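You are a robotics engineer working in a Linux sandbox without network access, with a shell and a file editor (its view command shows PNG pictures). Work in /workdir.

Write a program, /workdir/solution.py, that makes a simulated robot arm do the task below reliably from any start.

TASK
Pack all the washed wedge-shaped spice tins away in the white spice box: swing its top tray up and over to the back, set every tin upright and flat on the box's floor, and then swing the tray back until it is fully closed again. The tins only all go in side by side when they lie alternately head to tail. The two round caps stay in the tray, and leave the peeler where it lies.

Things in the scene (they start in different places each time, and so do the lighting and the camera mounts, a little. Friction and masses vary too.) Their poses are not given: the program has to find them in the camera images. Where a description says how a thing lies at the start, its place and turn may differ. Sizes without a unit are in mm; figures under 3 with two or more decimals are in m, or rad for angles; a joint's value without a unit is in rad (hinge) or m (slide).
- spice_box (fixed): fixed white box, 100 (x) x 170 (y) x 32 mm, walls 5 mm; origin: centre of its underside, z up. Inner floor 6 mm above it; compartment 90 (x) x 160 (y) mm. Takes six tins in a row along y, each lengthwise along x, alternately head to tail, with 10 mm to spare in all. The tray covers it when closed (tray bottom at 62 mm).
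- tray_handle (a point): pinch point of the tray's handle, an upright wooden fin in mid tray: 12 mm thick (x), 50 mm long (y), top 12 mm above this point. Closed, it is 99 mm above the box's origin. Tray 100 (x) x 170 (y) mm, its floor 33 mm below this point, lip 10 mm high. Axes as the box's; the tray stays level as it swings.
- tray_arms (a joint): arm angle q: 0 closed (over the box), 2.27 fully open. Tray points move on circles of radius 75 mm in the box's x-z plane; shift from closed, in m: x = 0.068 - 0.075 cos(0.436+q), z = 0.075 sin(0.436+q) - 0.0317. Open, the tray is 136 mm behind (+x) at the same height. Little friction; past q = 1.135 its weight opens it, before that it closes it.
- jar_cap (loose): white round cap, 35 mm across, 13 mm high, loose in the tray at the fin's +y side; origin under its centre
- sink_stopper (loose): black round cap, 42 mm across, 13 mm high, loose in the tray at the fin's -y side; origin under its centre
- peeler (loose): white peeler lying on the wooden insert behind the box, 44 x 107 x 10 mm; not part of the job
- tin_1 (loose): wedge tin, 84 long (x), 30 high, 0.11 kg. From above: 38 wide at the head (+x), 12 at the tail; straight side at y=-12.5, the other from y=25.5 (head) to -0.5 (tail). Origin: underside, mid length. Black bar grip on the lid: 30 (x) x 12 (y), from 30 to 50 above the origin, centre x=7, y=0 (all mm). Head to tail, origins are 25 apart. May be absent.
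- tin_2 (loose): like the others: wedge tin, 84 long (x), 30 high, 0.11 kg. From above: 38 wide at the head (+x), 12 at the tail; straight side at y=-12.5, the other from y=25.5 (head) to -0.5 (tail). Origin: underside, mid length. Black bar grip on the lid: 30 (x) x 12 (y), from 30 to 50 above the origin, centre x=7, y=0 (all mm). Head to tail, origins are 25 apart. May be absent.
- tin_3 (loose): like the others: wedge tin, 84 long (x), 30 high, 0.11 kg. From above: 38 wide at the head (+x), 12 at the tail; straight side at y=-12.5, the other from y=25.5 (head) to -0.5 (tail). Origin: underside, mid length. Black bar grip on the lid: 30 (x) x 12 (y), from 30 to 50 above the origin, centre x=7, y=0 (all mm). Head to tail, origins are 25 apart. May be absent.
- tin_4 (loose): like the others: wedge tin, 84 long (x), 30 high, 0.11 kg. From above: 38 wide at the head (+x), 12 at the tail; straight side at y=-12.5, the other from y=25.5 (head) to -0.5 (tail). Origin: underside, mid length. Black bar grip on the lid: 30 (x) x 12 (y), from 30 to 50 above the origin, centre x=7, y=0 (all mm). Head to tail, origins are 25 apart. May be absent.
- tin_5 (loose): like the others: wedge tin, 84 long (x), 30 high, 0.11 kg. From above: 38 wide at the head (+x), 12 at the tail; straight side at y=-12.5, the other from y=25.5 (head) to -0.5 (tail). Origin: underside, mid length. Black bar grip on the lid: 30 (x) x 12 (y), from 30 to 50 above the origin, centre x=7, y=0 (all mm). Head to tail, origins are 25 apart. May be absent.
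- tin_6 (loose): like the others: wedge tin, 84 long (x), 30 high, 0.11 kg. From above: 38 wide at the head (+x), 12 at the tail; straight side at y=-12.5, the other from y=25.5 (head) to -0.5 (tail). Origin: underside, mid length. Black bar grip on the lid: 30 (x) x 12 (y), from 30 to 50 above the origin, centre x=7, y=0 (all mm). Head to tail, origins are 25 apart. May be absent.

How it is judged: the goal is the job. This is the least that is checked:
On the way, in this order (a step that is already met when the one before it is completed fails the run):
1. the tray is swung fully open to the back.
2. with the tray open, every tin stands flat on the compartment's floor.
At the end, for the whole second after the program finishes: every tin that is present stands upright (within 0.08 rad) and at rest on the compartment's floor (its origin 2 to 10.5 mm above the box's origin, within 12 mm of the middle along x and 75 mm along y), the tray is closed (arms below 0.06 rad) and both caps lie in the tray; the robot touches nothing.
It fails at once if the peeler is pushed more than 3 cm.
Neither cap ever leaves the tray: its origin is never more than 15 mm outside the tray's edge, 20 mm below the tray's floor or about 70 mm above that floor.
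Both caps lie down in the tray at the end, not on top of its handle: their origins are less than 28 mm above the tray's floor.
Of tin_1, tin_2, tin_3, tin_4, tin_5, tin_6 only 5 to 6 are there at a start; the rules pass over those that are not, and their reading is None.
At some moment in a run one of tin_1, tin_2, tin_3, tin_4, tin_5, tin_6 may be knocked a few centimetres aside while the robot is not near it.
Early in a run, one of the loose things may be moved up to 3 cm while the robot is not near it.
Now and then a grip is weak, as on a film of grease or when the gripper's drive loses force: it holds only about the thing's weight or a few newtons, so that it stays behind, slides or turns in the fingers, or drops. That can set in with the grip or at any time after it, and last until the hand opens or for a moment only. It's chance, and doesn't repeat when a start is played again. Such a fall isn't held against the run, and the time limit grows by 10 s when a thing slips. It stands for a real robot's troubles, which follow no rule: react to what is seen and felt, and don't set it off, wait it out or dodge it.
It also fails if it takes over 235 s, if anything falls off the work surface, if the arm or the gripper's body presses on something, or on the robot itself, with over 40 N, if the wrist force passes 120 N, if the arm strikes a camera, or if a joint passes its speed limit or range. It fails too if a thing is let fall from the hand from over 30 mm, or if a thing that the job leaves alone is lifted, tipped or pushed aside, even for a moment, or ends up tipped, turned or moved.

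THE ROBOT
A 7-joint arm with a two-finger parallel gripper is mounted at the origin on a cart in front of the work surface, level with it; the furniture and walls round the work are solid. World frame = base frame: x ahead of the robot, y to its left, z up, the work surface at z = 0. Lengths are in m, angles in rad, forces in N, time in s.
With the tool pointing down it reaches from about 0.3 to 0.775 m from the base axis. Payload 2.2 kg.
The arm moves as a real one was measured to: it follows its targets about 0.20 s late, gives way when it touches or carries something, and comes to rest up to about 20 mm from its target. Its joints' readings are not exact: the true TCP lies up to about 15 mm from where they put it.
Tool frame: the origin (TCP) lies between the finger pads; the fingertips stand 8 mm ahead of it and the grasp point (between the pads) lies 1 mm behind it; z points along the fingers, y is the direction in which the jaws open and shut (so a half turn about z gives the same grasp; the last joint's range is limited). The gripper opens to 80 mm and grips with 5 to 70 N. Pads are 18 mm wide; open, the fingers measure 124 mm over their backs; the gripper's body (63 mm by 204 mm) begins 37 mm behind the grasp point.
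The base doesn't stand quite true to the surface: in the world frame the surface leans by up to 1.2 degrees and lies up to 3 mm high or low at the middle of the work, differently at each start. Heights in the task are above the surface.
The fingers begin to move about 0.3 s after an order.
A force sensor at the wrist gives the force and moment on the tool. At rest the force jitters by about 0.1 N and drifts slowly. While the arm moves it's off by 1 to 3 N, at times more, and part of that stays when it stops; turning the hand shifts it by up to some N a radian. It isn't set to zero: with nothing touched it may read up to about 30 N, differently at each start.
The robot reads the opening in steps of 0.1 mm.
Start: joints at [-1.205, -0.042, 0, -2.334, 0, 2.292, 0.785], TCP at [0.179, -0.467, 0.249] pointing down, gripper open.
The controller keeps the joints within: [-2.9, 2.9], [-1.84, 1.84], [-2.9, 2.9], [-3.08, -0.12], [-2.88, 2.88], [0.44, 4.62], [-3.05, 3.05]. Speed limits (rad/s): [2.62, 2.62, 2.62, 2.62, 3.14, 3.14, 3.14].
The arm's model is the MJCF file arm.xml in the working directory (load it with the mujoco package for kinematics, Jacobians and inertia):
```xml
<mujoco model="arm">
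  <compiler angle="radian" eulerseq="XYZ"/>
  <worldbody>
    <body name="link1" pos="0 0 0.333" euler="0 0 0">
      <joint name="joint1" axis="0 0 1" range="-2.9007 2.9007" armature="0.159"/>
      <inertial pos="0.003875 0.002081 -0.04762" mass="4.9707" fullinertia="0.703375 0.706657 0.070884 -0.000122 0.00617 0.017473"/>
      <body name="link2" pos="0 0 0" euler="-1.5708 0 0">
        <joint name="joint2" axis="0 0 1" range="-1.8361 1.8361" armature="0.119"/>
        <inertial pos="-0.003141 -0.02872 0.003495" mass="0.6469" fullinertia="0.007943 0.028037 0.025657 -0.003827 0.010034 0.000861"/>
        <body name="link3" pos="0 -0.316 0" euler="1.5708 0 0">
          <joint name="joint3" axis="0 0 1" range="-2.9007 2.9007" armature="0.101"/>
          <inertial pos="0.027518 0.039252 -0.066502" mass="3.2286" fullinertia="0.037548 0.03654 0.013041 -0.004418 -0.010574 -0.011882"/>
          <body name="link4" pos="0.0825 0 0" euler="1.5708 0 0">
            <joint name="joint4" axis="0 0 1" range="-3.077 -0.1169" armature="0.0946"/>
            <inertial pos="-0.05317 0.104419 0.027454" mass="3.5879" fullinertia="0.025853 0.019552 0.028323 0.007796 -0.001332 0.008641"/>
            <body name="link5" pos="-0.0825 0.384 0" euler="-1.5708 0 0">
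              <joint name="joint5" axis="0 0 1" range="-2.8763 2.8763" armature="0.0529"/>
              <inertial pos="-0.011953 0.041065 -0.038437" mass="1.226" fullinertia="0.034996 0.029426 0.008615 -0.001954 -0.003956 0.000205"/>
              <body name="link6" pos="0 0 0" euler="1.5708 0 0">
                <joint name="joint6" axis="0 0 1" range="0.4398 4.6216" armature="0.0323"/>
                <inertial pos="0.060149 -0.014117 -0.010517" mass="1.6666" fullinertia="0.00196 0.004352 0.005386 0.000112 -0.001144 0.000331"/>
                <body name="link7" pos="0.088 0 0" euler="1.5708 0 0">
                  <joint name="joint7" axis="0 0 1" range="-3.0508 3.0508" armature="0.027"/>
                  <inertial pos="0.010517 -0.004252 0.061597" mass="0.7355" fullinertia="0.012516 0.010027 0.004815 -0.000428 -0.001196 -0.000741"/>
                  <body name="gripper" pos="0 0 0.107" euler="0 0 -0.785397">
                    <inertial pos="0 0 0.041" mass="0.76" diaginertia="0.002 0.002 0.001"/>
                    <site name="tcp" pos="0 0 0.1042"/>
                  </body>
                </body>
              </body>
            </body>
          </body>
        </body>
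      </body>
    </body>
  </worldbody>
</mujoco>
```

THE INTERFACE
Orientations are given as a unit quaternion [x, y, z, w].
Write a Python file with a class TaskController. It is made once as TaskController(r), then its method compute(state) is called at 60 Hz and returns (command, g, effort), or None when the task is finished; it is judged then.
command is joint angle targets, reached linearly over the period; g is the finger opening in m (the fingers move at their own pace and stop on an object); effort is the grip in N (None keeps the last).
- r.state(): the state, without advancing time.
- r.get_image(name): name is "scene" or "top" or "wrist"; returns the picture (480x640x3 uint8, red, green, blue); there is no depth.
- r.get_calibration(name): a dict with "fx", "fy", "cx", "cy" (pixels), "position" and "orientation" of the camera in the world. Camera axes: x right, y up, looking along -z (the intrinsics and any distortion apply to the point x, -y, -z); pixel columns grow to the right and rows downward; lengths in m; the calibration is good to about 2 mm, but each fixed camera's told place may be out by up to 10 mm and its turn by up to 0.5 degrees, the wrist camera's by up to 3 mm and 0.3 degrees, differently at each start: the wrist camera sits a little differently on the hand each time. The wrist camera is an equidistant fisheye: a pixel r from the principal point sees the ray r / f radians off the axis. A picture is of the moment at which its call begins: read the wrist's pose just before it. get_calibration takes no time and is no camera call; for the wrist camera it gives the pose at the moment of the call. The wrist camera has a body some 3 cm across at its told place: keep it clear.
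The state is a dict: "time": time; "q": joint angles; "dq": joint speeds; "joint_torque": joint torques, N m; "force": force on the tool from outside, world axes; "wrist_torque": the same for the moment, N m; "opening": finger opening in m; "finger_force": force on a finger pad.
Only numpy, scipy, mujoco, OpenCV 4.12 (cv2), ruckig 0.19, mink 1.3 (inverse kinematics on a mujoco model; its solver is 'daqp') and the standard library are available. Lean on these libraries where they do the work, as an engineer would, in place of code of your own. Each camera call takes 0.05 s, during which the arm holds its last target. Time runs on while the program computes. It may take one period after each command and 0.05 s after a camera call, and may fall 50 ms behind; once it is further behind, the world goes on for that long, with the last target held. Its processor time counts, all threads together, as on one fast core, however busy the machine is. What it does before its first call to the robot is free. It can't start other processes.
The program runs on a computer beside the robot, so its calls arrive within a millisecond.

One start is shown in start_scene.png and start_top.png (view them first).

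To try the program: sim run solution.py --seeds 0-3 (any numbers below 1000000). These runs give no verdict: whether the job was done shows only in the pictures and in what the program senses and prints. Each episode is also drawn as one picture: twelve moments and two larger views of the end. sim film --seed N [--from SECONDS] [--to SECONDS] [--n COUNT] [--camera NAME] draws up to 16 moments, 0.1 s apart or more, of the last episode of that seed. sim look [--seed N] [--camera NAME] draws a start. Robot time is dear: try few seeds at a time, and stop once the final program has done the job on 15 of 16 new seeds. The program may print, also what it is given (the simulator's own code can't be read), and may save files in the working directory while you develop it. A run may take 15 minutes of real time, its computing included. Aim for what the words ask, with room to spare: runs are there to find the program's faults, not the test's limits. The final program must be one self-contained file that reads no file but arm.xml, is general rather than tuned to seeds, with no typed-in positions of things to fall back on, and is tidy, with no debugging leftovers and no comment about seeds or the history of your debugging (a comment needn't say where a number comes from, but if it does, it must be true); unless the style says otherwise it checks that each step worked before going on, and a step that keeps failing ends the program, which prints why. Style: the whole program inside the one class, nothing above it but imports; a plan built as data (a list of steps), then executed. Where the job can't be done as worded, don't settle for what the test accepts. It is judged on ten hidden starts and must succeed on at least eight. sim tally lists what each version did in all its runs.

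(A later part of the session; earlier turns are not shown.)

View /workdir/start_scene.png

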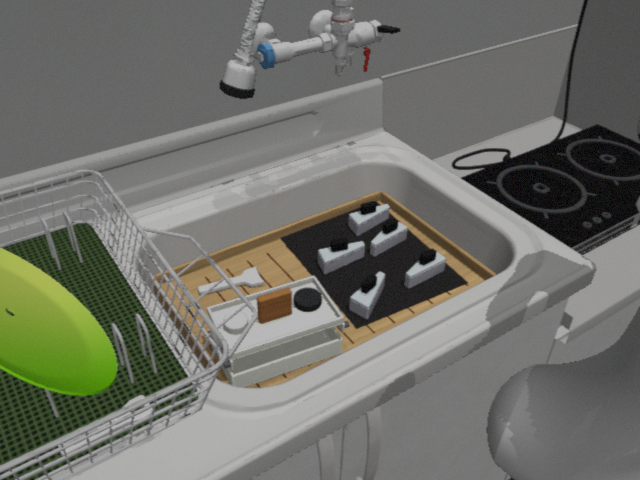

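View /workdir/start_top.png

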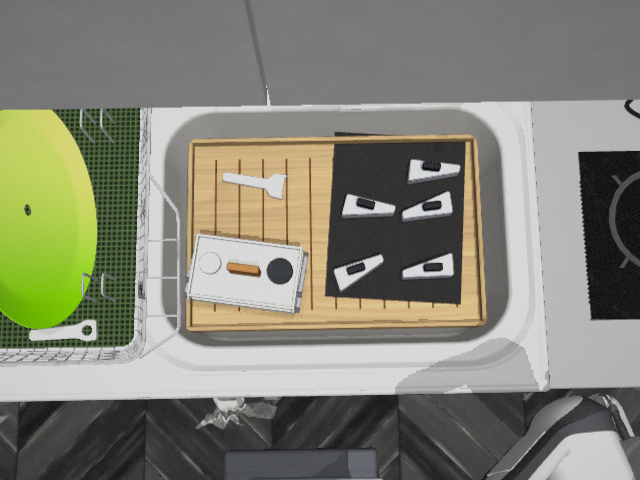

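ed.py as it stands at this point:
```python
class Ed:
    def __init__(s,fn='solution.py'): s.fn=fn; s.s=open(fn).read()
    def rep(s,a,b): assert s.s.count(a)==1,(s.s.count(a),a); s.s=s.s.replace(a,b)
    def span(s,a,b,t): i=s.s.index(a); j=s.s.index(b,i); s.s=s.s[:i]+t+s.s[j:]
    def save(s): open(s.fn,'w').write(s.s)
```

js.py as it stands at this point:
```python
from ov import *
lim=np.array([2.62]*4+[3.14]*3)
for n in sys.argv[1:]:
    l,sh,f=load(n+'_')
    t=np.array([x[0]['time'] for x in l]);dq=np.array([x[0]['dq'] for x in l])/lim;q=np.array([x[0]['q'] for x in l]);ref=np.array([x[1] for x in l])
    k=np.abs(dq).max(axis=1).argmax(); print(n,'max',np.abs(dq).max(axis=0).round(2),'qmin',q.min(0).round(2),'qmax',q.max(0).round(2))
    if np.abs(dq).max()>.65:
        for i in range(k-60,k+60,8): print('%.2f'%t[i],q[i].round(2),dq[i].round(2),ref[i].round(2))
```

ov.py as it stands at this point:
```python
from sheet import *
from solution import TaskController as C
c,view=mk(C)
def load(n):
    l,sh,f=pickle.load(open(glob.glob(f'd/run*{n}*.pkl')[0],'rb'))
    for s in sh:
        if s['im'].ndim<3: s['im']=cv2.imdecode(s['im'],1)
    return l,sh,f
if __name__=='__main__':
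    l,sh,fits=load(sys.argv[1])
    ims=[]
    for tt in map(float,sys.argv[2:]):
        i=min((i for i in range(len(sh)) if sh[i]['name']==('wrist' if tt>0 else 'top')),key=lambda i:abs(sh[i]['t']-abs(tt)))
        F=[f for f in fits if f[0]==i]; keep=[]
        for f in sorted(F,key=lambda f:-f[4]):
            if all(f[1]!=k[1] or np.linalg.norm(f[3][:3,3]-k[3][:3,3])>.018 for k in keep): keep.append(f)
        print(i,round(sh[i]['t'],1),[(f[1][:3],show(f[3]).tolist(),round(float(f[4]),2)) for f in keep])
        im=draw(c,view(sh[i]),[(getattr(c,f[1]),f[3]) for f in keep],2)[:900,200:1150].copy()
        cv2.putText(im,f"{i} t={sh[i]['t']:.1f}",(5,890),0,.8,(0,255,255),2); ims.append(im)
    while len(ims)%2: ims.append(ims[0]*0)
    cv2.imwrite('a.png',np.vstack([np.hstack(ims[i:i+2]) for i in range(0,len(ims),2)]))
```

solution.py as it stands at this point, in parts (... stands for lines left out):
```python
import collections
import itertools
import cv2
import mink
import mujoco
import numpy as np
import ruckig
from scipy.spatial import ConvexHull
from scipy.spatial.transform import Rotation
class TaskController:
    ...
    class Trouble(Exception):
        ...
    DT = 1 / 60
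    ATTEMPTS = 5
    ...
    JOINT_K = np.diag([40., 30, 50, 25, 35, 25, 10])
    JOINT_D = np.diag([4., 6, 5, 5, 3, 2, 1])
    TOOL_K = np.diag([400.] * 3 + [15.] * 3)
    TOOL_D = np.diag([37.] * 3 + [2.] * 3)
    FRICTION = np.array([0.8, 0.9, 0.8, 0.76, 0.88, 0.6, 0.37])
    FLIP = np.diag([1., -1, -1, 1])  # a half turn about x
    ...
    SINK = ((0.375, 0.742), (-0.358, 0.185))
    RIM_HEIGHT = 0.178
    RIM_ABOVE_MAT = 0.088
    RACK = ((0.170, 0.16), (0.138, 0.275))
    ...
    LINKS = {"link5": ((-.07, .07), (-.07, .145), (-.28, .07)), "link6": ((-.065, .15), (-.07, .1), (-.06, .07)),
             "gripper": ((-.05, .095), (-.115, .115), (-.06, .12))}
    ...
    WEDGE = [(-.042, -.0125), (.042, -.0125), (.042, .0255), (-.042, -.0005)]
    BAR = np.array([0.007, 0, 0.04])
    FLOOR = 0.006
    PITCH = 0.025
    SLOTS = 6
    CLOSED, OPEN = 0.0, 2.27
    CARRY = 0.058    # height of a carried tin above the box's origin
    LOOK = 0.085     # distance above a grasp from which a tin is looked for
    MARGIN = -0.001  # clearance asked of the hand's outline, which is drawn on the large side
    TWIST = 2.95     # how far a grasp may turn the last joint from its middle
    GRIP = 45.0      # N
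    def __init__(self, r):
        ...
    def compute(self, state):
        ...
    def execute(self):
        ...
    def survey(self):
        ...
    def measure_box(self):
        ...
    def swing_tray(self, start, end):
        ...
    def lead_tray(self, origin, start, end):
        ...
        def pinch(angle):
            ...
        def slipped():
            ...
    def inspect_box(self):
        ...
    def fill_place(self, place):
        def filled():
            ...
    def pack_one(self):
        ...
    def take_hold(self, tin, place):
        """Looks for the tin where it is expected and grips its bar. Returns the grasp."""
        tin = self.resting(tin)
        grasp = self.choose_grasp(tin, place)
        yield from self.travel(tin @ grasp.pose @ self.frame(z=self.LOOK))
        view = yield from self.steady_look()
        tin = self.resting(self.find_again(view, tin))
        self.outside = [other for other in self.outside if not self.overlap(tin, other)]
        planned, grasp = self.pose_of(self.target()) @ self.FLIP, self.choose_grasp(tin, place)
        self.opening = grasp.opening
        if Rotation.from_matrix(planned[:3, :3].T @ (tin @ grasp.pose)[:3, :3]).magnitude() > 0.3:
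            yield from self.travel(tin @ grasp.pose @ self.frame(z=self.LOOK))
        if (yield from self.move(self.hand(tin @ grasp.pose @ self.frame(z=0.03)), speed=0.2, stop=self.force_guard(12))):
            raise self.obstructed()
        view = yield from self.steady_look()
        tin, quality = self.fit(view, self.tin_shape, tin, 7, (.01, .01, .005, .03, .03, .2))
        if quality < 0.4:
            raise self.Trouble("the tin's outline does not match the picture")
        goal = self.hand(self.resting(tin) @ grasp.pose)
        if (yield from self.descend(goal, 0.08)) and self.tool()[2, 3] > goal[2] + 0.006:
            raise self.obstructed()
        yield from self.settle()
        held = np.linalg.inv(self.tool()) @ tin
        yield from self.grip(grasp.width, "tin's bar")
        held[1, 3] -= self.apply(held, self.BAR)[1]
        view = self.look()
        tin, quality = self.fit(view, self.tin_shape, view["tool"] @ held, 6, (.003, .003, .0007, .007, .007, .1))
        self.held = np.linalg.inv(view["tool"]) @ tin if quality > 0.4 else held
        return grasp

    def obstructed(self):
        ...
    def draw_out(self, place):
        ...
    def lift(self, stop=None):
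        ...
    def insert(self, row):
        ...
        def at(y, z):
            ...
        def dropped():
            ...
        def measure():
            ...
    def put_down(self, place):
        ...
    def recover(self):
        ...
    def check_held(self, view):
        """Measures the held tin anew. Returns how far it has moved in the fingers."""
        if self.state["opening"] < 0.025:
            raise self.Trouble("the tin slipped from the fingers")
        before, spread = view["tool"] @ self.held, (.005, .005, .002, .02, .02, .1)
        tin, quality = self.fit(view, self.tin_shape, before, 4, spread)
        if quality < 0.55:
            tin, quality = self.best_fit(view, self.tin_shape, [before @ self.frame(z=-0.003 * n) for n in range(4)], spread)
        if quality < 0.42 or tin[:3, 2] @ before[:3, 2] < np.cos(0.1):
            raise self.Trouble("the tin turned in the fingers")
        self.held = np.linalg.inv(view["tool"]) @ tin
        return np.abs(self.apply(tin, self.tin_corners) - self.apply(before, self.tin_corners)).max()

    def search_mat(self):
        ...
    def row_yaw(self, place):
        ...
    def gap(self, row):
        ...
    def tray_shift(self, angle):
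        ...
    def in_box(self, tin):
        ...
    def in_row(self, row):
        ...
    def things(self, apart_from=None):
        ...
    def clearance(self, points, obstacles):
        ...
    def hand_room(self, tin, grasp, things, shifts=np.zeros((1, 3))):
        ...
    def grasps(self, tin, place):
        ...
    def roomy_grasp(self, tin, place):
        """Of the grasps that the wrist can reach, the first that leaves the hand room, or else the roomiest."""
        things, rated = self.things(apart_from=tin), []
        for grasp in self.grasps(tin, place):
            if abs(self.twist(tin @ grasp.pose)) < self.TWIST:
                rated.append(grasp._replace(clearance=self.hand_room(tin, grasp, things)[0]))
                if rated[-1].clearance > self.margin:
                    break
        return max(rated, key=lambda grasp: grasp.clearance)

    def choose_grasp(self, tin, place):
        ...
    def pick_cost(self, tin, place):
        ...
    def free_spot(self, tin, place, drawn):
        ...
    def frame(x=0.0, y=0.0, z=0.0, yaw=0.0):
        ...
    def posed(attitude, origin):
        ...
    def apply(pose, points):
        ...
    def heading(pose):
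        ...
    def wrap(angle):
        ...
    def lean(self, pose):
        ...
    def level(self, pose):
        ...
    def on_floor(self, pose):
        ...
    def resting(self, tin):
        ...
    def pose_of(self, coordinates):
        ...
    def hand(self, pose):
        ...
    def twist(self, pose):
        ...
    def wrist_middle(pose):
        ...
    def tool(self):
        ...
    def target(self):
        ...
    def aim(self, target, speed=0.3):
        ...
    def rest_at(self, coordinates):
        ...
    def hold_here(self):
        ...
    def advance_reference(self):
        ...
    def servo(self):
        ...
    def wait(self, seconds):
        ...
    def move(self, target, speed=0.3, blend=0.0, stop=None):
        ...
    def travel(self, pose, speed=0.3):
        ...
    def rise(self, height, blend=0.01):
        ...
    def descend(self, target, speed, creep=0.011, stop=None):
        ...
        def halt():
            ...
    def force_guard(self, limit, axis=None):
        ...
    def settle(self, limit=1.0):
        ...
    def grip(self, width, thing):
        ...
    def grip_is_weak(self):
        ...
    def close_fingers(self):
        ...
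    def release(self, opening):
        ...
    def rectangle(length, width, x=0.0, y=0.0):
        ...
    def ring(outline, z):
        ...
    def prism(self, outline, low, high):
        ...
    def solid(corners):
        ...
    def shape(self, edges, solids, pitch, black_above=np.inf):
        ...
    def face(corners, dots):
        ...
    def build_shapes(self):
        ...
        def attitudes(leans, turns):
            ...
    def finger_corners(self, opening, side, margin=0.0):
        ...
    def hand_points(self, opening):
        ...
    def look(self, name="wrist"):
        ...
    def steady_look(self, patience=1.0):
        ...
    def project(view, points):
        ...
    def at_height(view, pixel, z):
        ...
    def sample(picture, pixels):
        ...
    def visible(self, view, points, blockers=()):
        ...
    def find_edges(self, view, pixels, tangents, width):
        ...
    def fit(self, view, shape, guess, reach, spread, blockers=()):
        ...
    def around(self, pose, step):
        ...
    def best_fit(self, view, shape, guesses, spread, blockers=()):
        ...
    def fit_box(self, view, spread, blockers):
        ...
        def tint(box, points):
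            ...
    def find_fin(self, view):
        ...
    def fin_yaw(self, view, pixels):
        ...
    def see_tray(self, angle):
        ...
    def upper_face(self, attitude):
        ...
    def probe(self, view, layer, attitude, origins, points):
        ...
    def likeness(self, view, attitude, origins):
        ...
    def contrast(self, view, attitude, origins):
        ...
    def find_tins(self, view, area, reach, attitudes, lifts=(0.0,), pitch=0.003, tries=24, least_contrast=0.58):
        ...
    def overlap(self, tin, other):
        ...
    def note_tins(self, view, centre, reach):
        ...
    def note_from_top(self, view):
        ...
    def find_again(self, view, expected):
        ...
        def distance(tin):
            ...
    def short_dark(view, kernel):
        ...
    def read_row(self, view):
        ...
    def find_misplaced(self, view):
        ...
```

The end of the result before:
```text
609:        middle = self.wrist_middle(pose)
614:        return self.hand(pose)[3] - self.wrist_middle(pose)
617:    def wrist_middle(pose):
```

```bash
cd /workdir; cat > e.py <<'EOF'
from ed import Ed
e=Ed()
e.rep("""            if abs(self.twist(tin @ grasp.pose)) < self.TWIST:
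""","""            spare_for_drawing = 0.3 * (grasp.width < 0.02)
            if abs(self.twist(tin @ grasp.pose)) + spare_for_drawing < self.TWIST:
""")
e.save()
EOF
python e.py; cat solution.py wrap.py > w.py; sim run w.py --seeds 100 > o.txt; cut -c1-170 o.txt; python js.py 070
```

```text
seed 100: ran (179.8 s, 9.2 s of it while the program computed)
  peaks (forces smoothed over 0.04 s; joint_speed as a share of its limit): {'wrist_N': 8.0, 'joint_speed': 0.53}
  printed:
    13.5 row [] out 6 mis None box [487.1, 32.8, 88.5, -8.4, 0.2, -1.3]
      19.6 held [-1.0, 7.2, -46.4, -90.2, -0.4, -0.7] clear 28.7 h 0.0460 w 0.030 q3 -0.00 q7 0.58 at [ 0.45 -0.13  0.13 -0.04 -0.02  0.01] out 5
    28.2 row [[0.2, -9.0, 5.6, 0.1]] out 5 mis None box [487.2, 32.8, 88.7, -8.4, 0.0, -1.1]
      34.7 held [-0.4, -7.4, -45.9, 89.9, 0.5, 1.0] clear 13.3 h 0.0460 w 0.030 q3 0.00 q7 -0.01 at [ 0.57 -0.24  0.13  0.42 -0.02  0.  ] out 4
    46.0 row [[-2.7, 17.3, 5.9, -0.5], [-0.6, -7.8, 5.7, -0.7]] out 4 mis None box [487.2, 33.0, 88.5, -8.4, 0.0, -1.1]
      52.0 held [-0.2, 7.1, -50.8, -90.1, -0.3, -0.8] clear 0.5 h 0.0505 w 0.030 q3 -0.00 q7 -0.09 at [ 0.48 -0.25  0.14  0.42 -0.02  0.  ] out 3
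    63.2 row [[-3.6, 42.2, 5.8, 0.2], [-0.9, 17.4, 5.6, 0.5], [-1.9, -8.4, 5.9, -0.0]] out 3 mis None box [487.3, 33.0, 88.3, -8.5, 0.0, -1.1]
      72.0 held [-0.7, -7.0, -46.0, 90.1, 0.1, 0.1] clear 2.6 h 0.0460 w 0.030 q3 0.00 q7 -2.85 at [ 0.64 -0.25  0.13  3.29 -0.02  0.  ] out 2
    80.4 row [[-3.5, 42.2, 5.7, 0.2], [-1.0, 17.3, 5.6, 0.9], [-1.8, -8.3, 5.9, 0.1]] out 3 mis None box [487.2, 32.8, 88.4, -8.4, 0.0, -1.1]
    80.4 s, fill place 4: the grip on the tin went weak
      89.2 held [-3.4, -7.1, -46.3, 89.8, 0.4, 3.9] clear 1.4 h 0.0460 w 0.030 q3 0.00 q7 -2.85 at [ 0.64 -0.25  0.13  3.29 -0.02  0.  ] out 2
    103.0 row [[-3.5, 69.4, 6.2, 1.3], [-1.5, 44.6, 5.9, -0.2], [-3.1, 18.4, 5.9, -0.4], [0.1, -9.4, 5.7, -0.7]] out 2 mis None box [487.3, 32.9, 88.1, -8.5, 0.0, -1.1]
      108.4 held [5.7, -0.0, -46.1, 179.6, 0.6, 0.1] clear 8.9 h 0.0460 w 0.012 q3 -0.00 q7 2.37 at [ 0.6  -0.11  0.13 -1.75 -0.02  0.  ] out 1
      119.3 held [-0.5, 7.4, -46.4, -90.4, -0.1, -0.5] clear 0.6 h 0.0460 w 0.030 q3 0.00 q7 -2.38 at [ 0.58 -0.14  0.13  2.96 -0.02  0.  ] out 1
    130.8 row [[-3.5, 69.4, 6.1, 1.3], [-1.3, 44.7, 5.9, -0.2], [-3.1, 18.3, 5.8, -0.3], [0.2, -9.3, 5.6, -0.8]] out 2 mis None box [487.2, 32.8, 88.2, -8.5, 0.0, -1.1]
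    130.8 s, fill place 5: the grip on the tin went weak
      139.1 held [-0.6, 7.4, -46.3, -90.4, -0.1, -0.5] clear 0.5 h 0.0460 w 0.030 q3 0.00 q7 -2.37 at [ 0.58 -0.13  0.13  2.95 -0.02  0.  ] out 1
    151.9 row [[-3.5, 69.1, 6.1, 0.5], [-1.4, 44.7, 6.0, -0.2], [-2.9, 18.9, 6.0, 0.3], [-0.0, -8.2, 5.7, -0.1], [-0.1, -33.8, 5.9, -0.2]] out 1 mis None box [487.3, 32.9
      158.5 held [-1.1, -7.5, -55.9, 89.9, 0.6, 1.3] clear -0.4 h 0.0505 w 0.030 q3 -0.00 q7 0.30 at [ 0.65 -0.12  0.14  0.32 -0.02  0.  ] out 0
    168.8 row [[-3.4, 69.4, 6.2, 1.3], [-1.3, 44.7, 6.0, 0.0], [-2.9, 19.0, 6.2, 0.3], [-0.0, -8.2, 5.7, -0.2], [-0.2, -33.9, 5.9, -0.2], [0.1, -63.4, 5.8, -0.3]] out 0 m
    Done: 6 tins packed and the tray closed
    saved d/run070_27809.pkl
seed 100 drawn, picture: /workdir/pics/film_78_100.png
1 run
070 max [0.38 0.35 0.02 0.48 0.15 0.15 0.53] qmin [-1.21 -0.42 -0.   -2.6  -0.25  2.13 -2.85] qmax [ 0.11  0.65  0.   -1.6   0.    2.62  2.79]
```

```bash
cd /workdir; cat > lg2.py <<'EOF'
from ov import *
log,sh,f=load(sys.argv[1]+'_')
a,b=map(float,sys.argv[2:4])
for st,ref,lag,cmd,I,op in log[::15]:
    if a<st['time']<b: print('%.1f'%st['time'],(ref[:3]*1000).round(1),ref[3:].round(2),st['q'].round(2),'lag',(lag*1000).round(),'op %.4f'%st['opening'],'ff %.1f'%st['finger_force'],st['force'].round(1))
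EOF
python lg2.py 070 71 77;python lg2.py 070 86 92; python ov.py 070 87 89.1 90.2 72
```

View /workdir/a.png

```text
71.2 [ 644.5 -246.9  132.8] [ 3.29 -0.02  0.  ] [-0.36  0.65  0.   -1.63 -0.02  2.29 -2.85] lag [-0.  0. -0. -0.  1. -0.] op 0.0500 ff 0.0 [ 15.6 -18.8  -8.8]
71.4 [ 644.5 -246.9  132.8] [ 3.29 -0.02  0.  ] [-0.36  0.65  0.   -1.63 -0.02  2.29 -2.85] lag [-0.  0. -0. -0.  1. -0.] op 0.0500 ff 0.0 [ 15.3 -18.8  -9.1]
71.7 [ 644.5 -246.9  132.8] [ 3.29 -0.02  0.  ] [-0.36  0.65  0.   -1.63 -0.02  2.29 -2.85] lag [-0.  0. -0. -0.  1. -0.] op 0.0479 ff 0.0 [ 15.4 -18.8  -8.9]
71.9 [ 644.5 -246.9  132.8] [ 3.29 -0.02  0.  ] [-0.36  0.65  0.   -1.63 -0.02  2.29 -2.85] lag [-0.  0. -0. -0.  1. -0.] op 0.0296 ff 45.0 [ 15.4 -19.   -8.4]
72.2 [ 644.7 -247.   133.2] [ 3.29 -0.02  0.  ] [-0.36  0.65  0.   -1.63 -0.02  2.29 -2.85] lag [-0.  0. -0.  0.  0. -0.] op 0.0298 ff 14.4 [ 15.6 -19.1  -9. ]
72.5 [ 644.7 -247.   133.2] [ 3.29 -0.02  0.  ] [-0.36  0.65  0.   -1.63 -0.02  2.29 -2.85] lag [-0.  0. -0.  0.  0. -0.] op 0.0298 ff 14.3 [ 15.4 -18.9  -8.6]
72.7 [ 644.7 -247.   133.2] [ 3.29 -0.02  0.  ] [-0.36  0.65  0.   -1.63 -0.02  2.29 -2.85] lag [-0.  0. -0.  0.  0. -0.] op 0.0298 ff 14.3 [ 15.5 -18.9  -8.4]
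73.0 [ 644.7 -247.   135.6] [ 3.29 -0.02  0.  ] [-0.36  0.65  0.   -1.63 -0.02  2.29 -2.85] lag [-0.  0.  0.  0.  0. -0.] op 0.0298 ff 14.3 [ 15.4 -19.1  -9.5]
73.2 [ 644.7 -247.   135.9] [ 3.29 -0.02  0.  ] [-0.36  0.65  0.   -1.63 -0.02  2.29 -2.85] lag [-0.  0.  2.  0.  0. -0.] op 0.0298 ff 14.3 [ 15.4 -19.2  -9.8]
73.5 [ 644.7 -247.   135.9] [ 3.29 -0.02  0.  ] [-0.36  0.65  0.   -1.63 -0.02  2.29 -2.85] lag [-0.  0.  2.  0.  1. -0.] op 0.0298 ff 14.3 [ 15.5 -18.8 -10.4]
73.7 [ 644.7 -247.   135.9] [ 3.29 -0.02  0.  ] [-0.36  0.65  0.   -1.63 -0.02  2.29 -2.85] lag [-0.  0.  0.  1.  2.  0.] op 0.0469 ff 0.0 [ 15.4 -19.   -9.1]
74.0 [ 644.7 -246.8  144.3] [ 3.29 -0.02  0.  ] [-0.36  0.65  0.   -1.63 -0.02  2.29 -2.85] lag [-0.  0.  0.  1.  1.  0.] op 0.0500 ff 0.0 [ 15.4 -19.  -10.1]
74.2 [ 644.8 -246.   184.9] [ 3.29 -0.02  0.  ] [-0.36  0.6   0.   -1.62 -0.02  2.23 -2.85] lag [-1.  1. -1.  2.  2.  1.] op 0.0500 ff 0.0 [ 15.6 -18.7  -9.5]
74.5 [ 644.9 -245.5  216.1] [ 3.29 -0.02  0.  ] [-0.36  0.55  0.   -1.6  -0.02  2.15 -2.85] lag [-0.  0.  0.  2.  0.  0.] op 0.0500 ff 0.0 [ 15.5 -18.5  -7.7]
74.7 [ 644.9 -245.4  218.3] [ 3.29 -0.02  0.  ] [-0.36  0.54  0.   -1.6  -0.02  2.14 -2.85] lag [ 0.  0.  1.  1. -0.  0.] op 0.0500 ff 0.0 [ 15.2 -18.9  -9. ]
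75.0 [ 644.9 -245.4  218.3] [ 3.29 -0.02  0.  ] [-0.36  0.53  0.   -1.6  -0.02  2.13 -2.85] lag [ 0.  0.  0.  1. -0.  0.] op 0.0512 ff 0.0 [ 15.4 -18.9  -9.3]
75.2 [ 644.9 -245.4  218.3] [ 3.29 -0.02  0.  ] [-0.36  0.53  0.   -1.6  -0.02  2.13 -2.85] lag [ 0.  0.  0.  1. -0.  1.] op 0.0740 ff 0.0 [ 15.5 -18.8  -9.3]
75.6 [ 643.6 -244.5  218.5] [ 3.26 -0.02  0.  ] [-0.36  0.53  0.   -1.6  -0.02  2.13 -2.85] lag [-0.  0.  0.  1. -0. -1.] op 0.0800 ff 0.0 [ 15.6 -19.   -9.3]
75.8 [ 634.2 -237.6  220.1] [ 3.02 -0.02  0.  ] [-0.36  0.51  0.   -1.63 -0.02  2.14 -2.69] lag [-0.  0. -1.  0. -1.  3.] op 0.0800 ff 0.0 [ 16.3 -18.8  -8.7]
76.1 [ 621.2 -228.3  222.3] [ 2.69 -0.02  0.  ] [-0.35  0.46  0.   -1.7  -0.02  2.17 -2.37] lag [-0.  0. -0. -0. -1.  1.] op 0.0800 ff 0.0 [ 15.9 -18.4  -9.4]
76.3 [ 608.2 -218.9  224.4] [ 2.37 -0.02  0.  ] [-0.34  0.41  0.   -1.77 -0.02  2.19 -2.04] lag [-0. -0. -0. -0. -0.  1.] op 0.0800 ff 0.0 [ 15.9 -18.2  -8.8]
76.6 [ 595.3 -209.5  226.6] [ 2.04 -0.02  0.  ] [-0.34  0.37  0.   -1.84 -0.02  2.21 -1.71] lag [-0. -0. -0. -0. -0.  1.] op 0.0800 ff 0.0 [ 15.4 -18.5  -8.3]
76.8 [ 582.3 -200.1  228.8] [ 1.72 -0.02  0.  ] [-0.33  0.32  0.   -1.9  -0.02  2.23 -1.38] lag [-0. -1. -0. -1.  0.  1.] op 0.0800 ff 0.0 [ 16.4 -17.9  -8.9]
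86.2 [ 644.5 -247.1  182.5] [ 3.28 -0.02  0.  ] [-0.36  0.56  0.   -1.61 -0.02  2.17 -2.84] lag [-0.  1.  2. -0. -2.  2.] op 0.0692 ff 0.0 [ 15.4 -18.9  -8.6]
86.4 [ 644.5 -249.6  162.5] [ 3.28 -0.02  0.  ] [-0.36  0.61  0.   -1.62 -0.02  2.23 -2.85] lag [-1. -0. -0. -1. -1.  1.] op 0.0505 ff 0.0 [ 15.5 -18.9  -9.7]
86.7 [ 644.5 -249.7  162.2] [ 3.28 -0.02  0.  ] [-0.37  0.61  0.   -1.62 -0.02  2.24 -2.85] lag [-0. -0. -1. -0.  1.  1.] op 0.0500 ff 0.0 [ 15.9 -19.1  -8.8]
87.0 [ 643.8 -249.3  154.1] [ 3.29 -0.02  0.  ] [-0.37  0.61  0.   -1.62 -0.02  2.24 -2.85] lag [-0.  0.  0. -0. -0.  1.] op 0.0500 ff 0.0 [ 15.4 -19.   -8.2]
87.2 [ 643.1 -248.9  145.1] [ 3.29 -0.02  0.  ] [-0.37  0.63  0.   -1.63 -0.02  2.27 -2.85] lag [-0.  0.  0. -0. -1.  0.] op 0.0500 ff 0.0 [ 15.6 -18.8  -9.7]
87.5 [ 642.9 -248.8  146.3] [ 3.29 -0.02  0.  ] [-0.37  0.63  0.   -1.63 -0.02  2.27 -2.85] lag [-1.  1.  1.  1.  3.  0.] op 0.0500 ff 0.0 [ 15.4 -19.   -8.8]
87.7 [ 642.6 -248.6  141.3] [ 3.29 -0.02  0.  ] [-0.37  0.63  0.   -1.64 -0.02  2.27 -2.85] lag [ 0.  0. -1. -0. -1.  0.] op 0.0500 ff 0.0 [ 15.5 -18.8  -8.9]
88.0 [ 642.4 -248.5  136.3] [ 3.29 -0.02  0.  ] [-0.37  0.64  0.   -1.64 -0.02  2.28 -2.85] lag [ 0.  0.  0. -0. -1.  0.] op 0.0500 ff 0.0 [ 15.7 -18.8  -9.3]
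88.2 [ 642.2 -248.4  133.4] [ 3.29 -0.02  0.  ] [-0.37  0.65  0.   -1.64 -0.02  2.29 -2.85] lag [ 0.  0. -0. -0. -0.  0.] op 0.0500 ff 0.0 [ 15.4 -18.8  -9.2]
88.5 [ 642.2 -248.4  133.4] [ 3.29 -0.02  0.  ] [-0.37  0.65  0.   -1.64 -0.02  2.29 -2.85] lag [-0.  0. -0. -0.  0.  0.] op 0.0500 ff 0.0 [ 15.4 -18.6  -9. ]
88.7 [ 642.2 -248.4  133.4] [ 3.29 -0.02  0.  ] [-0.37  0.65  0.   -1.64 -0.02  2.29 -2.85] lag [-0.  0. -0. -0.  0.  0.] op 0.0500 ff 0.0 [ 15.3 -18.7  -9. ]
89.0 [ 642.2 -248.4  133.4] [ 3.29 -0.02  0.  ] [-0.37  0.65  0.   -1.64 -0.02  2.29 -2.85] lag [-0.  0. -0. -0.  0.  0.] op 0.0359 ff 0.0 [ 15.4 -18.7  -9. ]
89.3 [ 642.2 -248.4  133.5] [ 3.29 -0.02  0.  ] [-0.37  0.65  0.   -1.64 -0.02  2.29 -2.85] lag [-0.  0. -0. -0.  0. -0.] op 0.0296 ff 45.0 [ 15.2 -18.9  -8.2]
89.5 [ 642.2 -248.4  148.7] [ 3.29 -0.02  0.  ] [-0.37  0.64  0.   -1.64 -0.02  2.29 -2.85] lag [-1.  0.  2.  1.  2.  0.] op 0.0296 ff 45.0 [ 15.2 -18.5 -11.4]
89.8 [ 642.2 -248.4  178.7] [ 3.29 -0.02  0.  ] [-0.37  0.6   0.   -1.63 -0.02  2.24 -2.85] lag [-1.  1.  2.  1.  1.  0.] op 0.0296 ff 45.0 [ 15.1 -19.2 -10.1]
90.0 [ 642.2 -248.4  197.9] [ 3.29 -0.02  0.  ] [-0.37  0.56  0.   -1.62 -0.02  2.19 -2.85] lag [-0.  1.  1.  2.  0.  0.] op 0.0296 ff 45.0 [ 15.1 -19.1  -9.6]
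90.3 [ 642.2 -248.4  198.3] [ 3.29 -0.02  0.  ] [-0.37  0.56  0.   -1.62 -0.02  2.18 -2.85] lag [ 0.  0.  2.  1. -1.  0.] op 0.0296 ff 45.0 [ 15.5 -19.  -10.6]
90.5 [ 642.2 -248.4  198.3] [ 3.29 -0.02  0.  ] [-0.37  0.56  0.   -1.62 -0.02  2.18 -2.85] lag [ 0.  0.  1.  1. -0.  0.] op 0.0296 ff 45.0 [ 15.4 -18.9 -10.4]
90.8 [ 641.1 -247.6  198.3] [ 3.26 -0.02  0.  ] [-0.37  0.55  0.   -1.62 -0.02  2.18 -2.85] lag [ 0.  0.  1.  1. -0. -1.] op 0.0296 ff 45.0 [ 15.5 -18.8 -10.4]
91.1 [ 632.9 -242.2  198.2] [ 3.02 -0.02  0.  ] [-0.36  0.54  0.   -1.65 -0.02  2.19 -2.7 ] lag [-1. -2.  0. -2. -0.  2.] op 0.0296 ff 45.0 [ 15.6 -18.6 -10. ]
91.3 [ 621.7 -234.7  198.1] [ 2.69 -0.03  0.  ] [-0.36  0.5   0.   -1.71 -0.03  2.21 -2.37] lag [-0.  0.  0. -2. -1.  2.] op 0.0296 ff 45.0 [ 15.4 -18.3 -10.4]
91.6 [ 610.5 -227.2  198. ] [ 2.37 -0.04  0.  ] [-0.35  0.46  0.   -1.77 -0.04  2.24 -2.03] lag [-1. -1. -0. -1. -0.  1.] op 0.0296 ff 45.0 [ 16.6 -17.7  -9.9]
91.8 [ 599.3 -219.8  197.9] [ 2.04 -0.04  0.01] [-0.35  0.42  0.   -1.84 -0.05  2.26 -1.7 ] lag [ 0.  0. -0. -1. -0.  1.] op 0.0296 ff 45.0 [ 16.1 -17.2 -10. ]
37 86.7 [('tin', [643.6, -241.6, 87.4, -81.6, -0.6, 3.4], 0.57)]
38 89.2 [('tin', [644.5, -241.8, 87.4, -81.8, -0.6, 3.6], 0.6)]
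39 90.6 [('tin', [644.5, -241.9, 150.8, -81.4, -0.7, 5.5], 0.81)]
32 72.0 [('tin', [644.2, -240.8, 87.1, -81.5, -0.9, -0.2], 0.7)]
```

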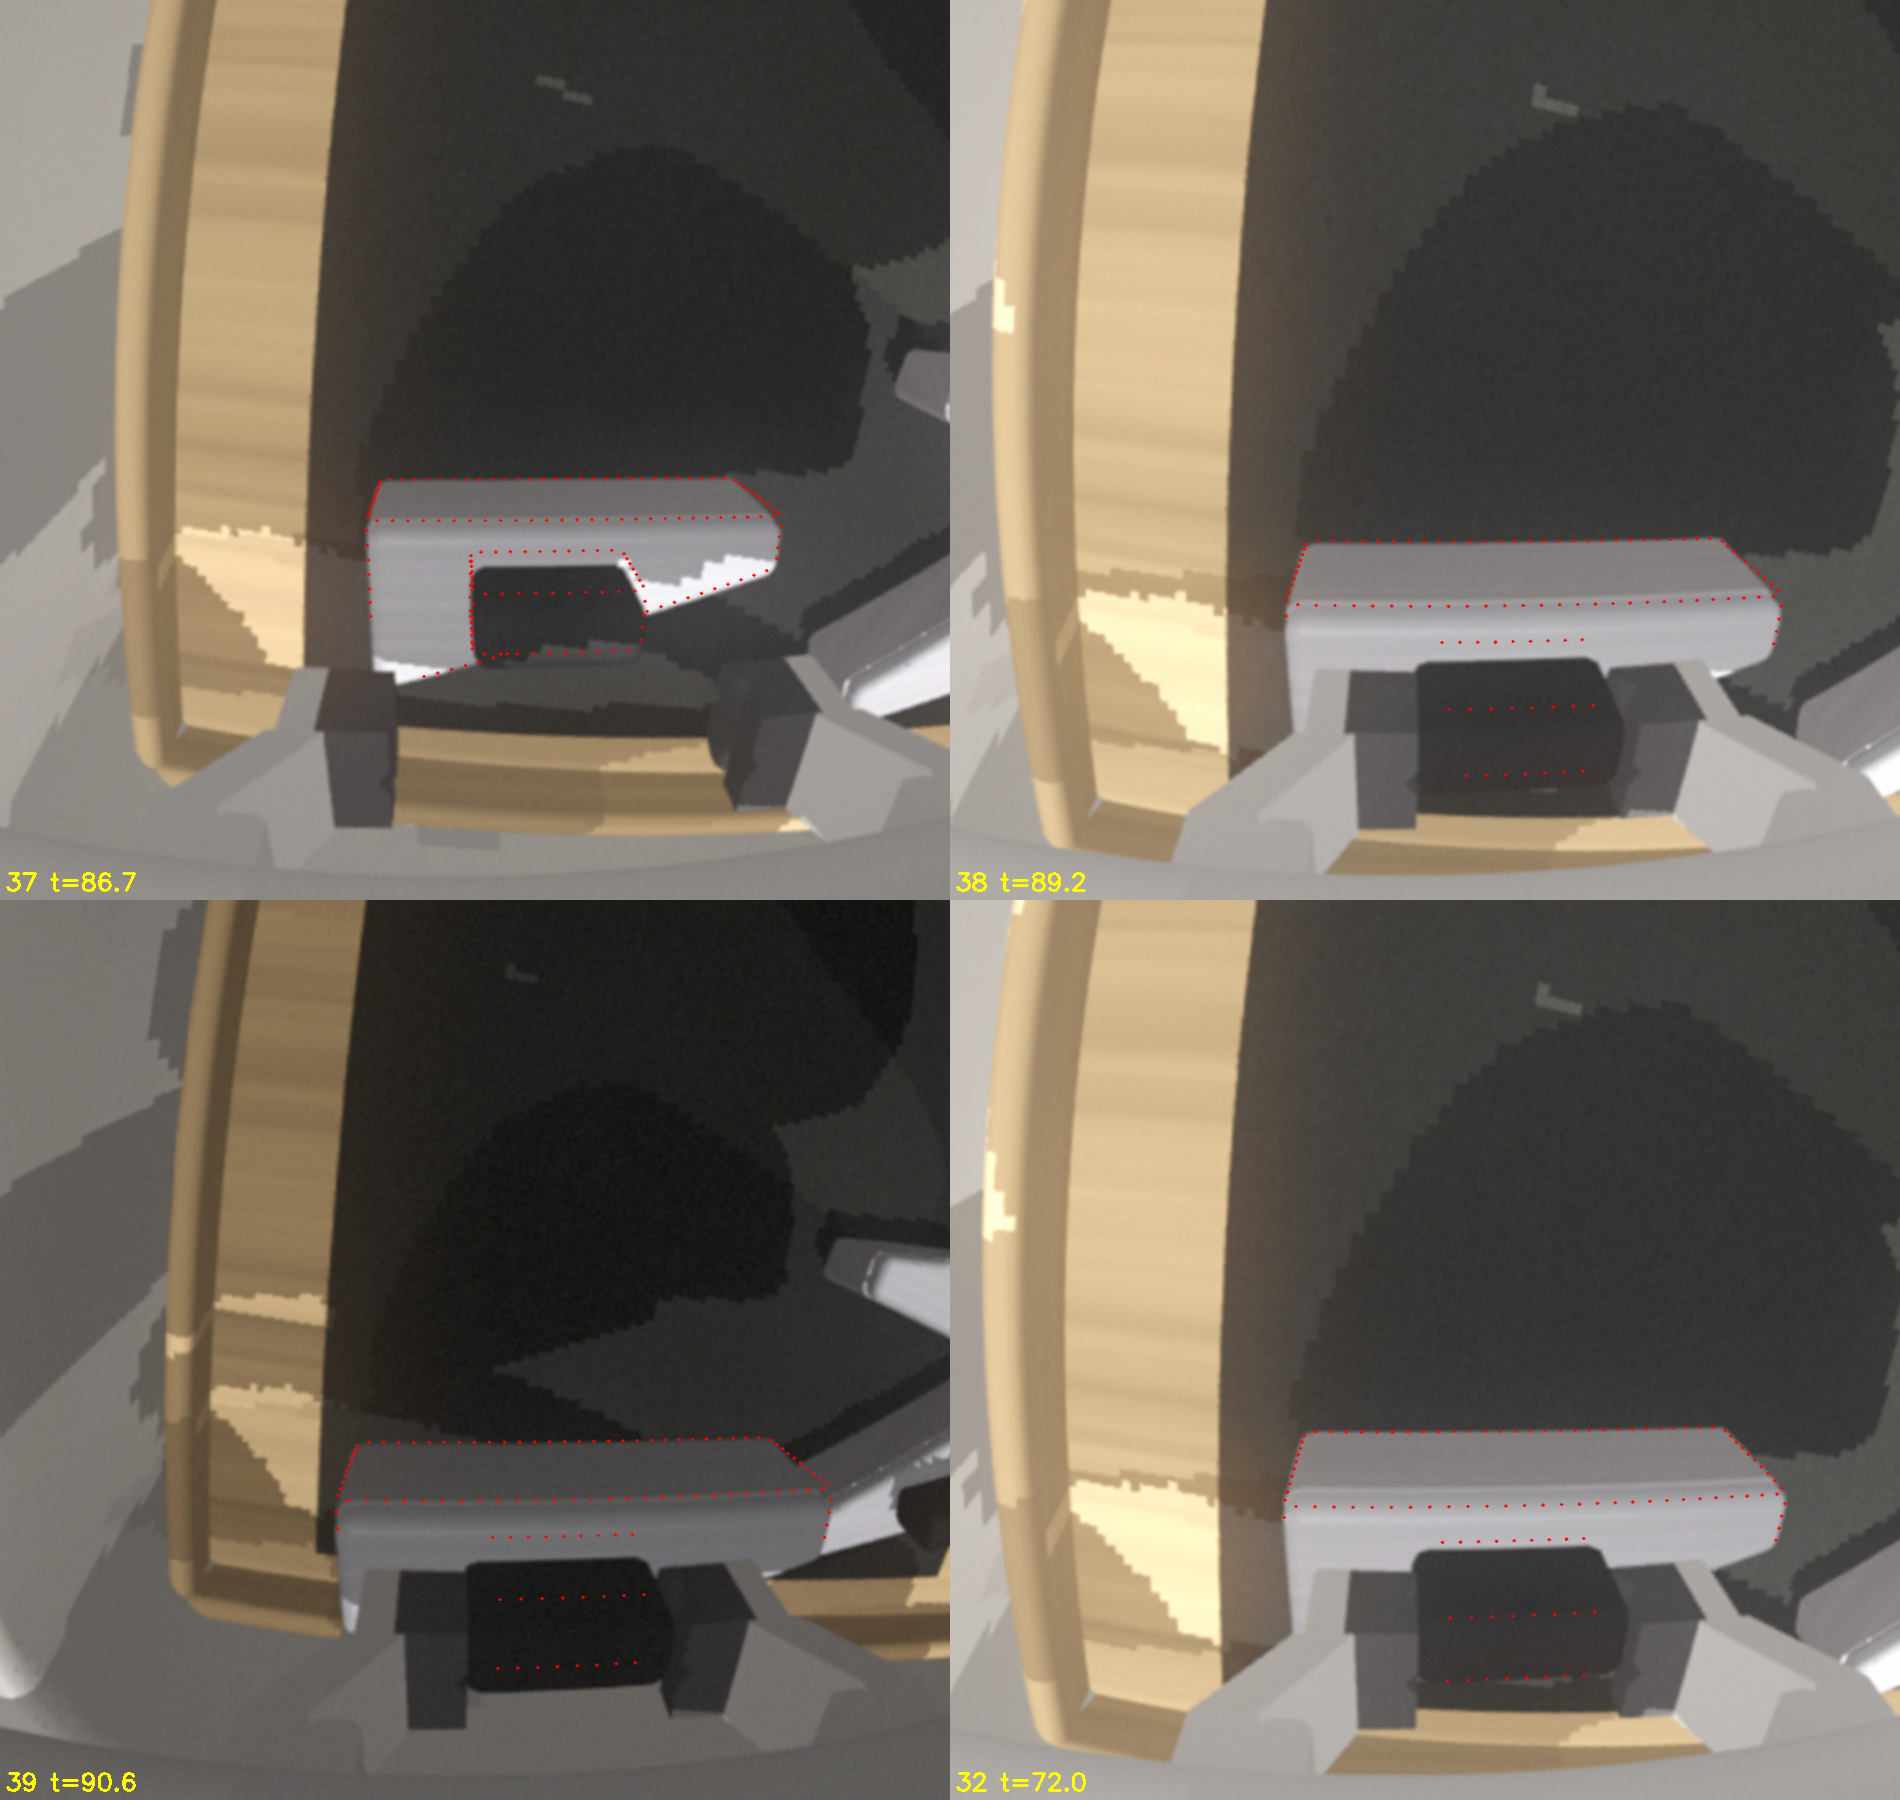

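```bash
cd /workdir; cat > roll.py <<'EOF'
from ov import *
import collections
L0,L1=map(float,sys.argv[1:3])
allr=[];allq=[];allo=[]
for n in ['%03d'%k for k in (32,33,34,35,36,37,38,42,68,69,70)]:
    log,sh,fits=load(n+'_')
    by=collections.defaultdict(list)
    for f in fits:
        if f[1]=='tin_shape': by[f[0]].append(f)
    boxes=[f for f in fits if f[1]=='box_shape']; c.box=boxes[min(18,len(boxes)-1)][3]
    ids=sorted(by)
    for k,i in enumerate(ids):
        if sh[i]['name']=='wrist' and .027<sh[i]['op']<.032 and sh[i-1]['op']>.04 and len(by[i-1])==1:
            v=view(sh[i-1]); g=by[i-1][0][2]
            tin,q0=c.fit(v,c.tin_shape,g,7,(.01,.01,.005,L0,L0,.2))
            v=view(sh[i]); held=np.linalg.inv(v['tool'])@tin; held[1,3]-=c.apply(held,c.BAR)[1]
            tin,q=c.fit(v,c.tin_shape,v['tool']@held,6,(.003,.003,.0007,.007,.007,.1)); held=np.linalg.inv(v['tool'])@tin
            R=[show(c.FLIP@held)[5]];Q=[q0,q];O=[show(c.FLIP@np.linalg.inv(v['tool'])@by[i][0][3])[5]]; j=i+1
            while j<len(sh) and sh[j]['name']=='wrist' and .027<sh[j]['op']<.032:
                v=view(sh[j]); tin,q=c.fit(v,c.tin_shape,v['tool']@held,4,(.005,.005,.002,L1,L1,.1)); held=np.linalg.inv(v['tool'])@tin
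                R.append(show(c.FLIP@held)[5]);Q.append(q)
                if by[j]: O.append(show(c.FLIP@np.linalg.inv(v['tool'])@by[j][0][3])[5])
                j+=1
            allr.append(np.abs(R).max());allq.append(min(Q));allo.append(np.abs(O).max())
            if np.abs(R).max()>2 or np.abs(O).max()>2 or min(Q)<.55: print(n,'%.1f'%sh[i]['t'],'old',np.round(O,1),'new',np.round(R,1),np.round(Q,2))
print(len(allr),'old',np.percentile(allo,[50,90,100]).round(1),'new',np.percentile(allr,[50,90,100]).round(1),'q',np.percentile(allq,[0,10,50]).round(2))
EOF
python roll.py .004 .02; python roll.py .004 .005
```

```text
035 127.6 old [1.  1.5 1.9 2.1] new [0.2 1.1 1.9 2. ] [0.85 0.67 0.89 0.85 0.8 ]
036 20.1 old [-1.3 -1.7 -1.9 -2.1] new [-0.3 -1.1 -1.6 -2. ] [0.7  0.59 0.68 0.77 0.8 ]
036 50.7 old [-1.4 -1.6 -2.  -2.2] new [-0.3 -0.9 -1.5 -2.1] [0.78 0.56 0.64 0.7  0.78]
042 21.1 old [-1.2 -0.5] new [-0.1 -0.1] [0.65 0.67 0.19]
042 102.0 old [-1.1 -0.1] new [-0.1 -0.1] [0.61 0.65 0.14]
069 52.2 old [-4.3 -4.8 -5.9 -6.4] new [-0.  -0.2 -0.5 -0.7] [0.78 0.74 0.76 0.77 0.81]
070 89.2 old [3.9 5.9 6.7 6.9] new [-0.1 -0.1 -1.1 -1.5] [0.83 0.77 0.81 0.92 0.86]
070 158.5 old [1.3 1.5 1.3 1.1] new [ 0.4  1.1  0.7 -0.4] [0.83 0.52 0.79 0.74 0.81]
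73 old [1.2 1.8 6.9] new [1.1 1.6 2.1] q [0.14 0.59 0.67]
035 127.6 old [1.  1.5 1.9 2.1] new [0.2 0.3 0.4 0.4] [0.85 0.67 0.62 0.62 0.53]
036 20.1 old [-1.3 -1.7 -1.9 -2.1] new [-0.3 -0.3 -0.4 -0.5] [0.7  0.59 0.61 0.55 0.59]
036 50.7 old [-1.4 -1.6 -2.  -2.2] new [-0.3 -0.3 -0.4 -0.5] [0.78 0.56 0.66 0.59 0.56]
042 21.1 old [-1.2 -0.5] new [-0.1 -0. ] [0.65 0.67 0.1 ]
042 102.0 old [-1.1 -0.1] new [-0.1 -0.1] [0.61 0.65 0.12]
069 52.2 old [-4.3 -4.8 -5.9 -6.4] new [-0.  -0.1 -0.1 -0.1] [0.78 0.74 0.76 0.68 0.72]
070 89.2 old [3.9 5.9 6.7 6.9] new [-0.1 -0.1 -0.1 -0.1] [0.83 0.77 0.8  0.78 0.83]
070 158.5 old [1.3 1.5 1.3 1.1] new [0.4 0.5 0.4 0.4] [0.83 0.52 0.66 0.77 0.77]
73 old [1.2 1.8 6.9] new [0.3 0.5 0.6] q [0.1  0.56 0.64]
```

```bash
cd /workdir; cat > e.py <<'EOF'
from ed import Ed
e=Ed()
e.rep("""        tin, quality = self.fit(view, self.tin_shape, tin, 7, (.01, .01, .005, .03, .03, .2))
""","""        lean = 0.004 if self.lean(tin) < 0.01 else 0.03  # a free lean would let the lid's seam pass for its edge
        tin, quality = self.fit(view, self.tin_shape, tin, 7, (.01, .01, .005, lean, lean, .2))
""")
e.rep("""        if (yield from self.descend(goal, 0.08)) and self.tool()[2, 3] > goal[2] + 0.006:
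""","""        if (yield from self.descend(goal, 0.08)) and self.tool()[2, 3] - goal[2] + grasp.pose[2, 3] > 0.0525:
""")
e.rep("(.005, .005, .002, .02, .02, .1)\n","(.005, .005, .002, .012, .012, .1)\n")
e.save()
EOF
python e.py; md5sum solution.py; sim run solution.py --seeds 104-107 | cut -c1-200
```

```text
e56a68df5471f42b3e06586f247f45ae  solution.py
seed 104: ran (140.79 s, 6.81 s of it while the program computed)
  peaks (forces smoothed over 0.04 s; joint_speed as a share of its limit): {'wrist_N': 8.18, 'joint_speed': 0.56}
  printed:
    80.7 s, fill place 4: the tin slid in the fingers
    Done: 6 tins packed and the tray closed
seed 105: ran (112.74 s, 5.08 s of it while the program computed)
  peaks (forces smoothed over 0.04 s; joint_speed as a share of its limit): {'wrist_N': 9.33, 'joint_speed': 0.56}
  printed:
    Done: 5 tins packed and the tray closed
seed 106: ran (134.17 s, 10.38 s of it while the program computed)
  peaks (forces smoothed over 0.04 s; joint_speed as a share of its limit): {'wrist_N': 6.58, 'joint_speed': 0.56}
  printed:
    39.8 s, fill place 2: the grip on the tin went weak
    111.6 s, fill place 5: the tin is not where it was seen
    116.8 s, fill place 5: the tin is not where it was seen
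    122.2 s, fill place 5: the tin is not where it was seen
    127.5 s, fill place 5: the tin is not where it was seen
    132.7 s, fill place 5: the tin is not where it was seen
    Stopped: could not fill place 5 in 5 attempts: the tin is not where it was seen
seed 107: ran (140.18 s, 6.88 s of it while the program computed)
  peaks (forces smoothed over 0.04 s; joint_speed as a share of its limit): {'wrist_N': 6.33, 'joint_speed': 0.56}
  printed:
    Done: 6 tins packed and the tray closed
seed 104 drawn, picture: /workdir/pics/film_82_104.png
seed 105 drawn, picture: /workdir/pics/film_82_105.png
seed 106 drawn, picture: /workdir/pics/film_82_106.png
seed 107 drawn, picture: /workdir/pics/film_82_107.png
4 run
```

View /workdir/pics/film_82_106.png

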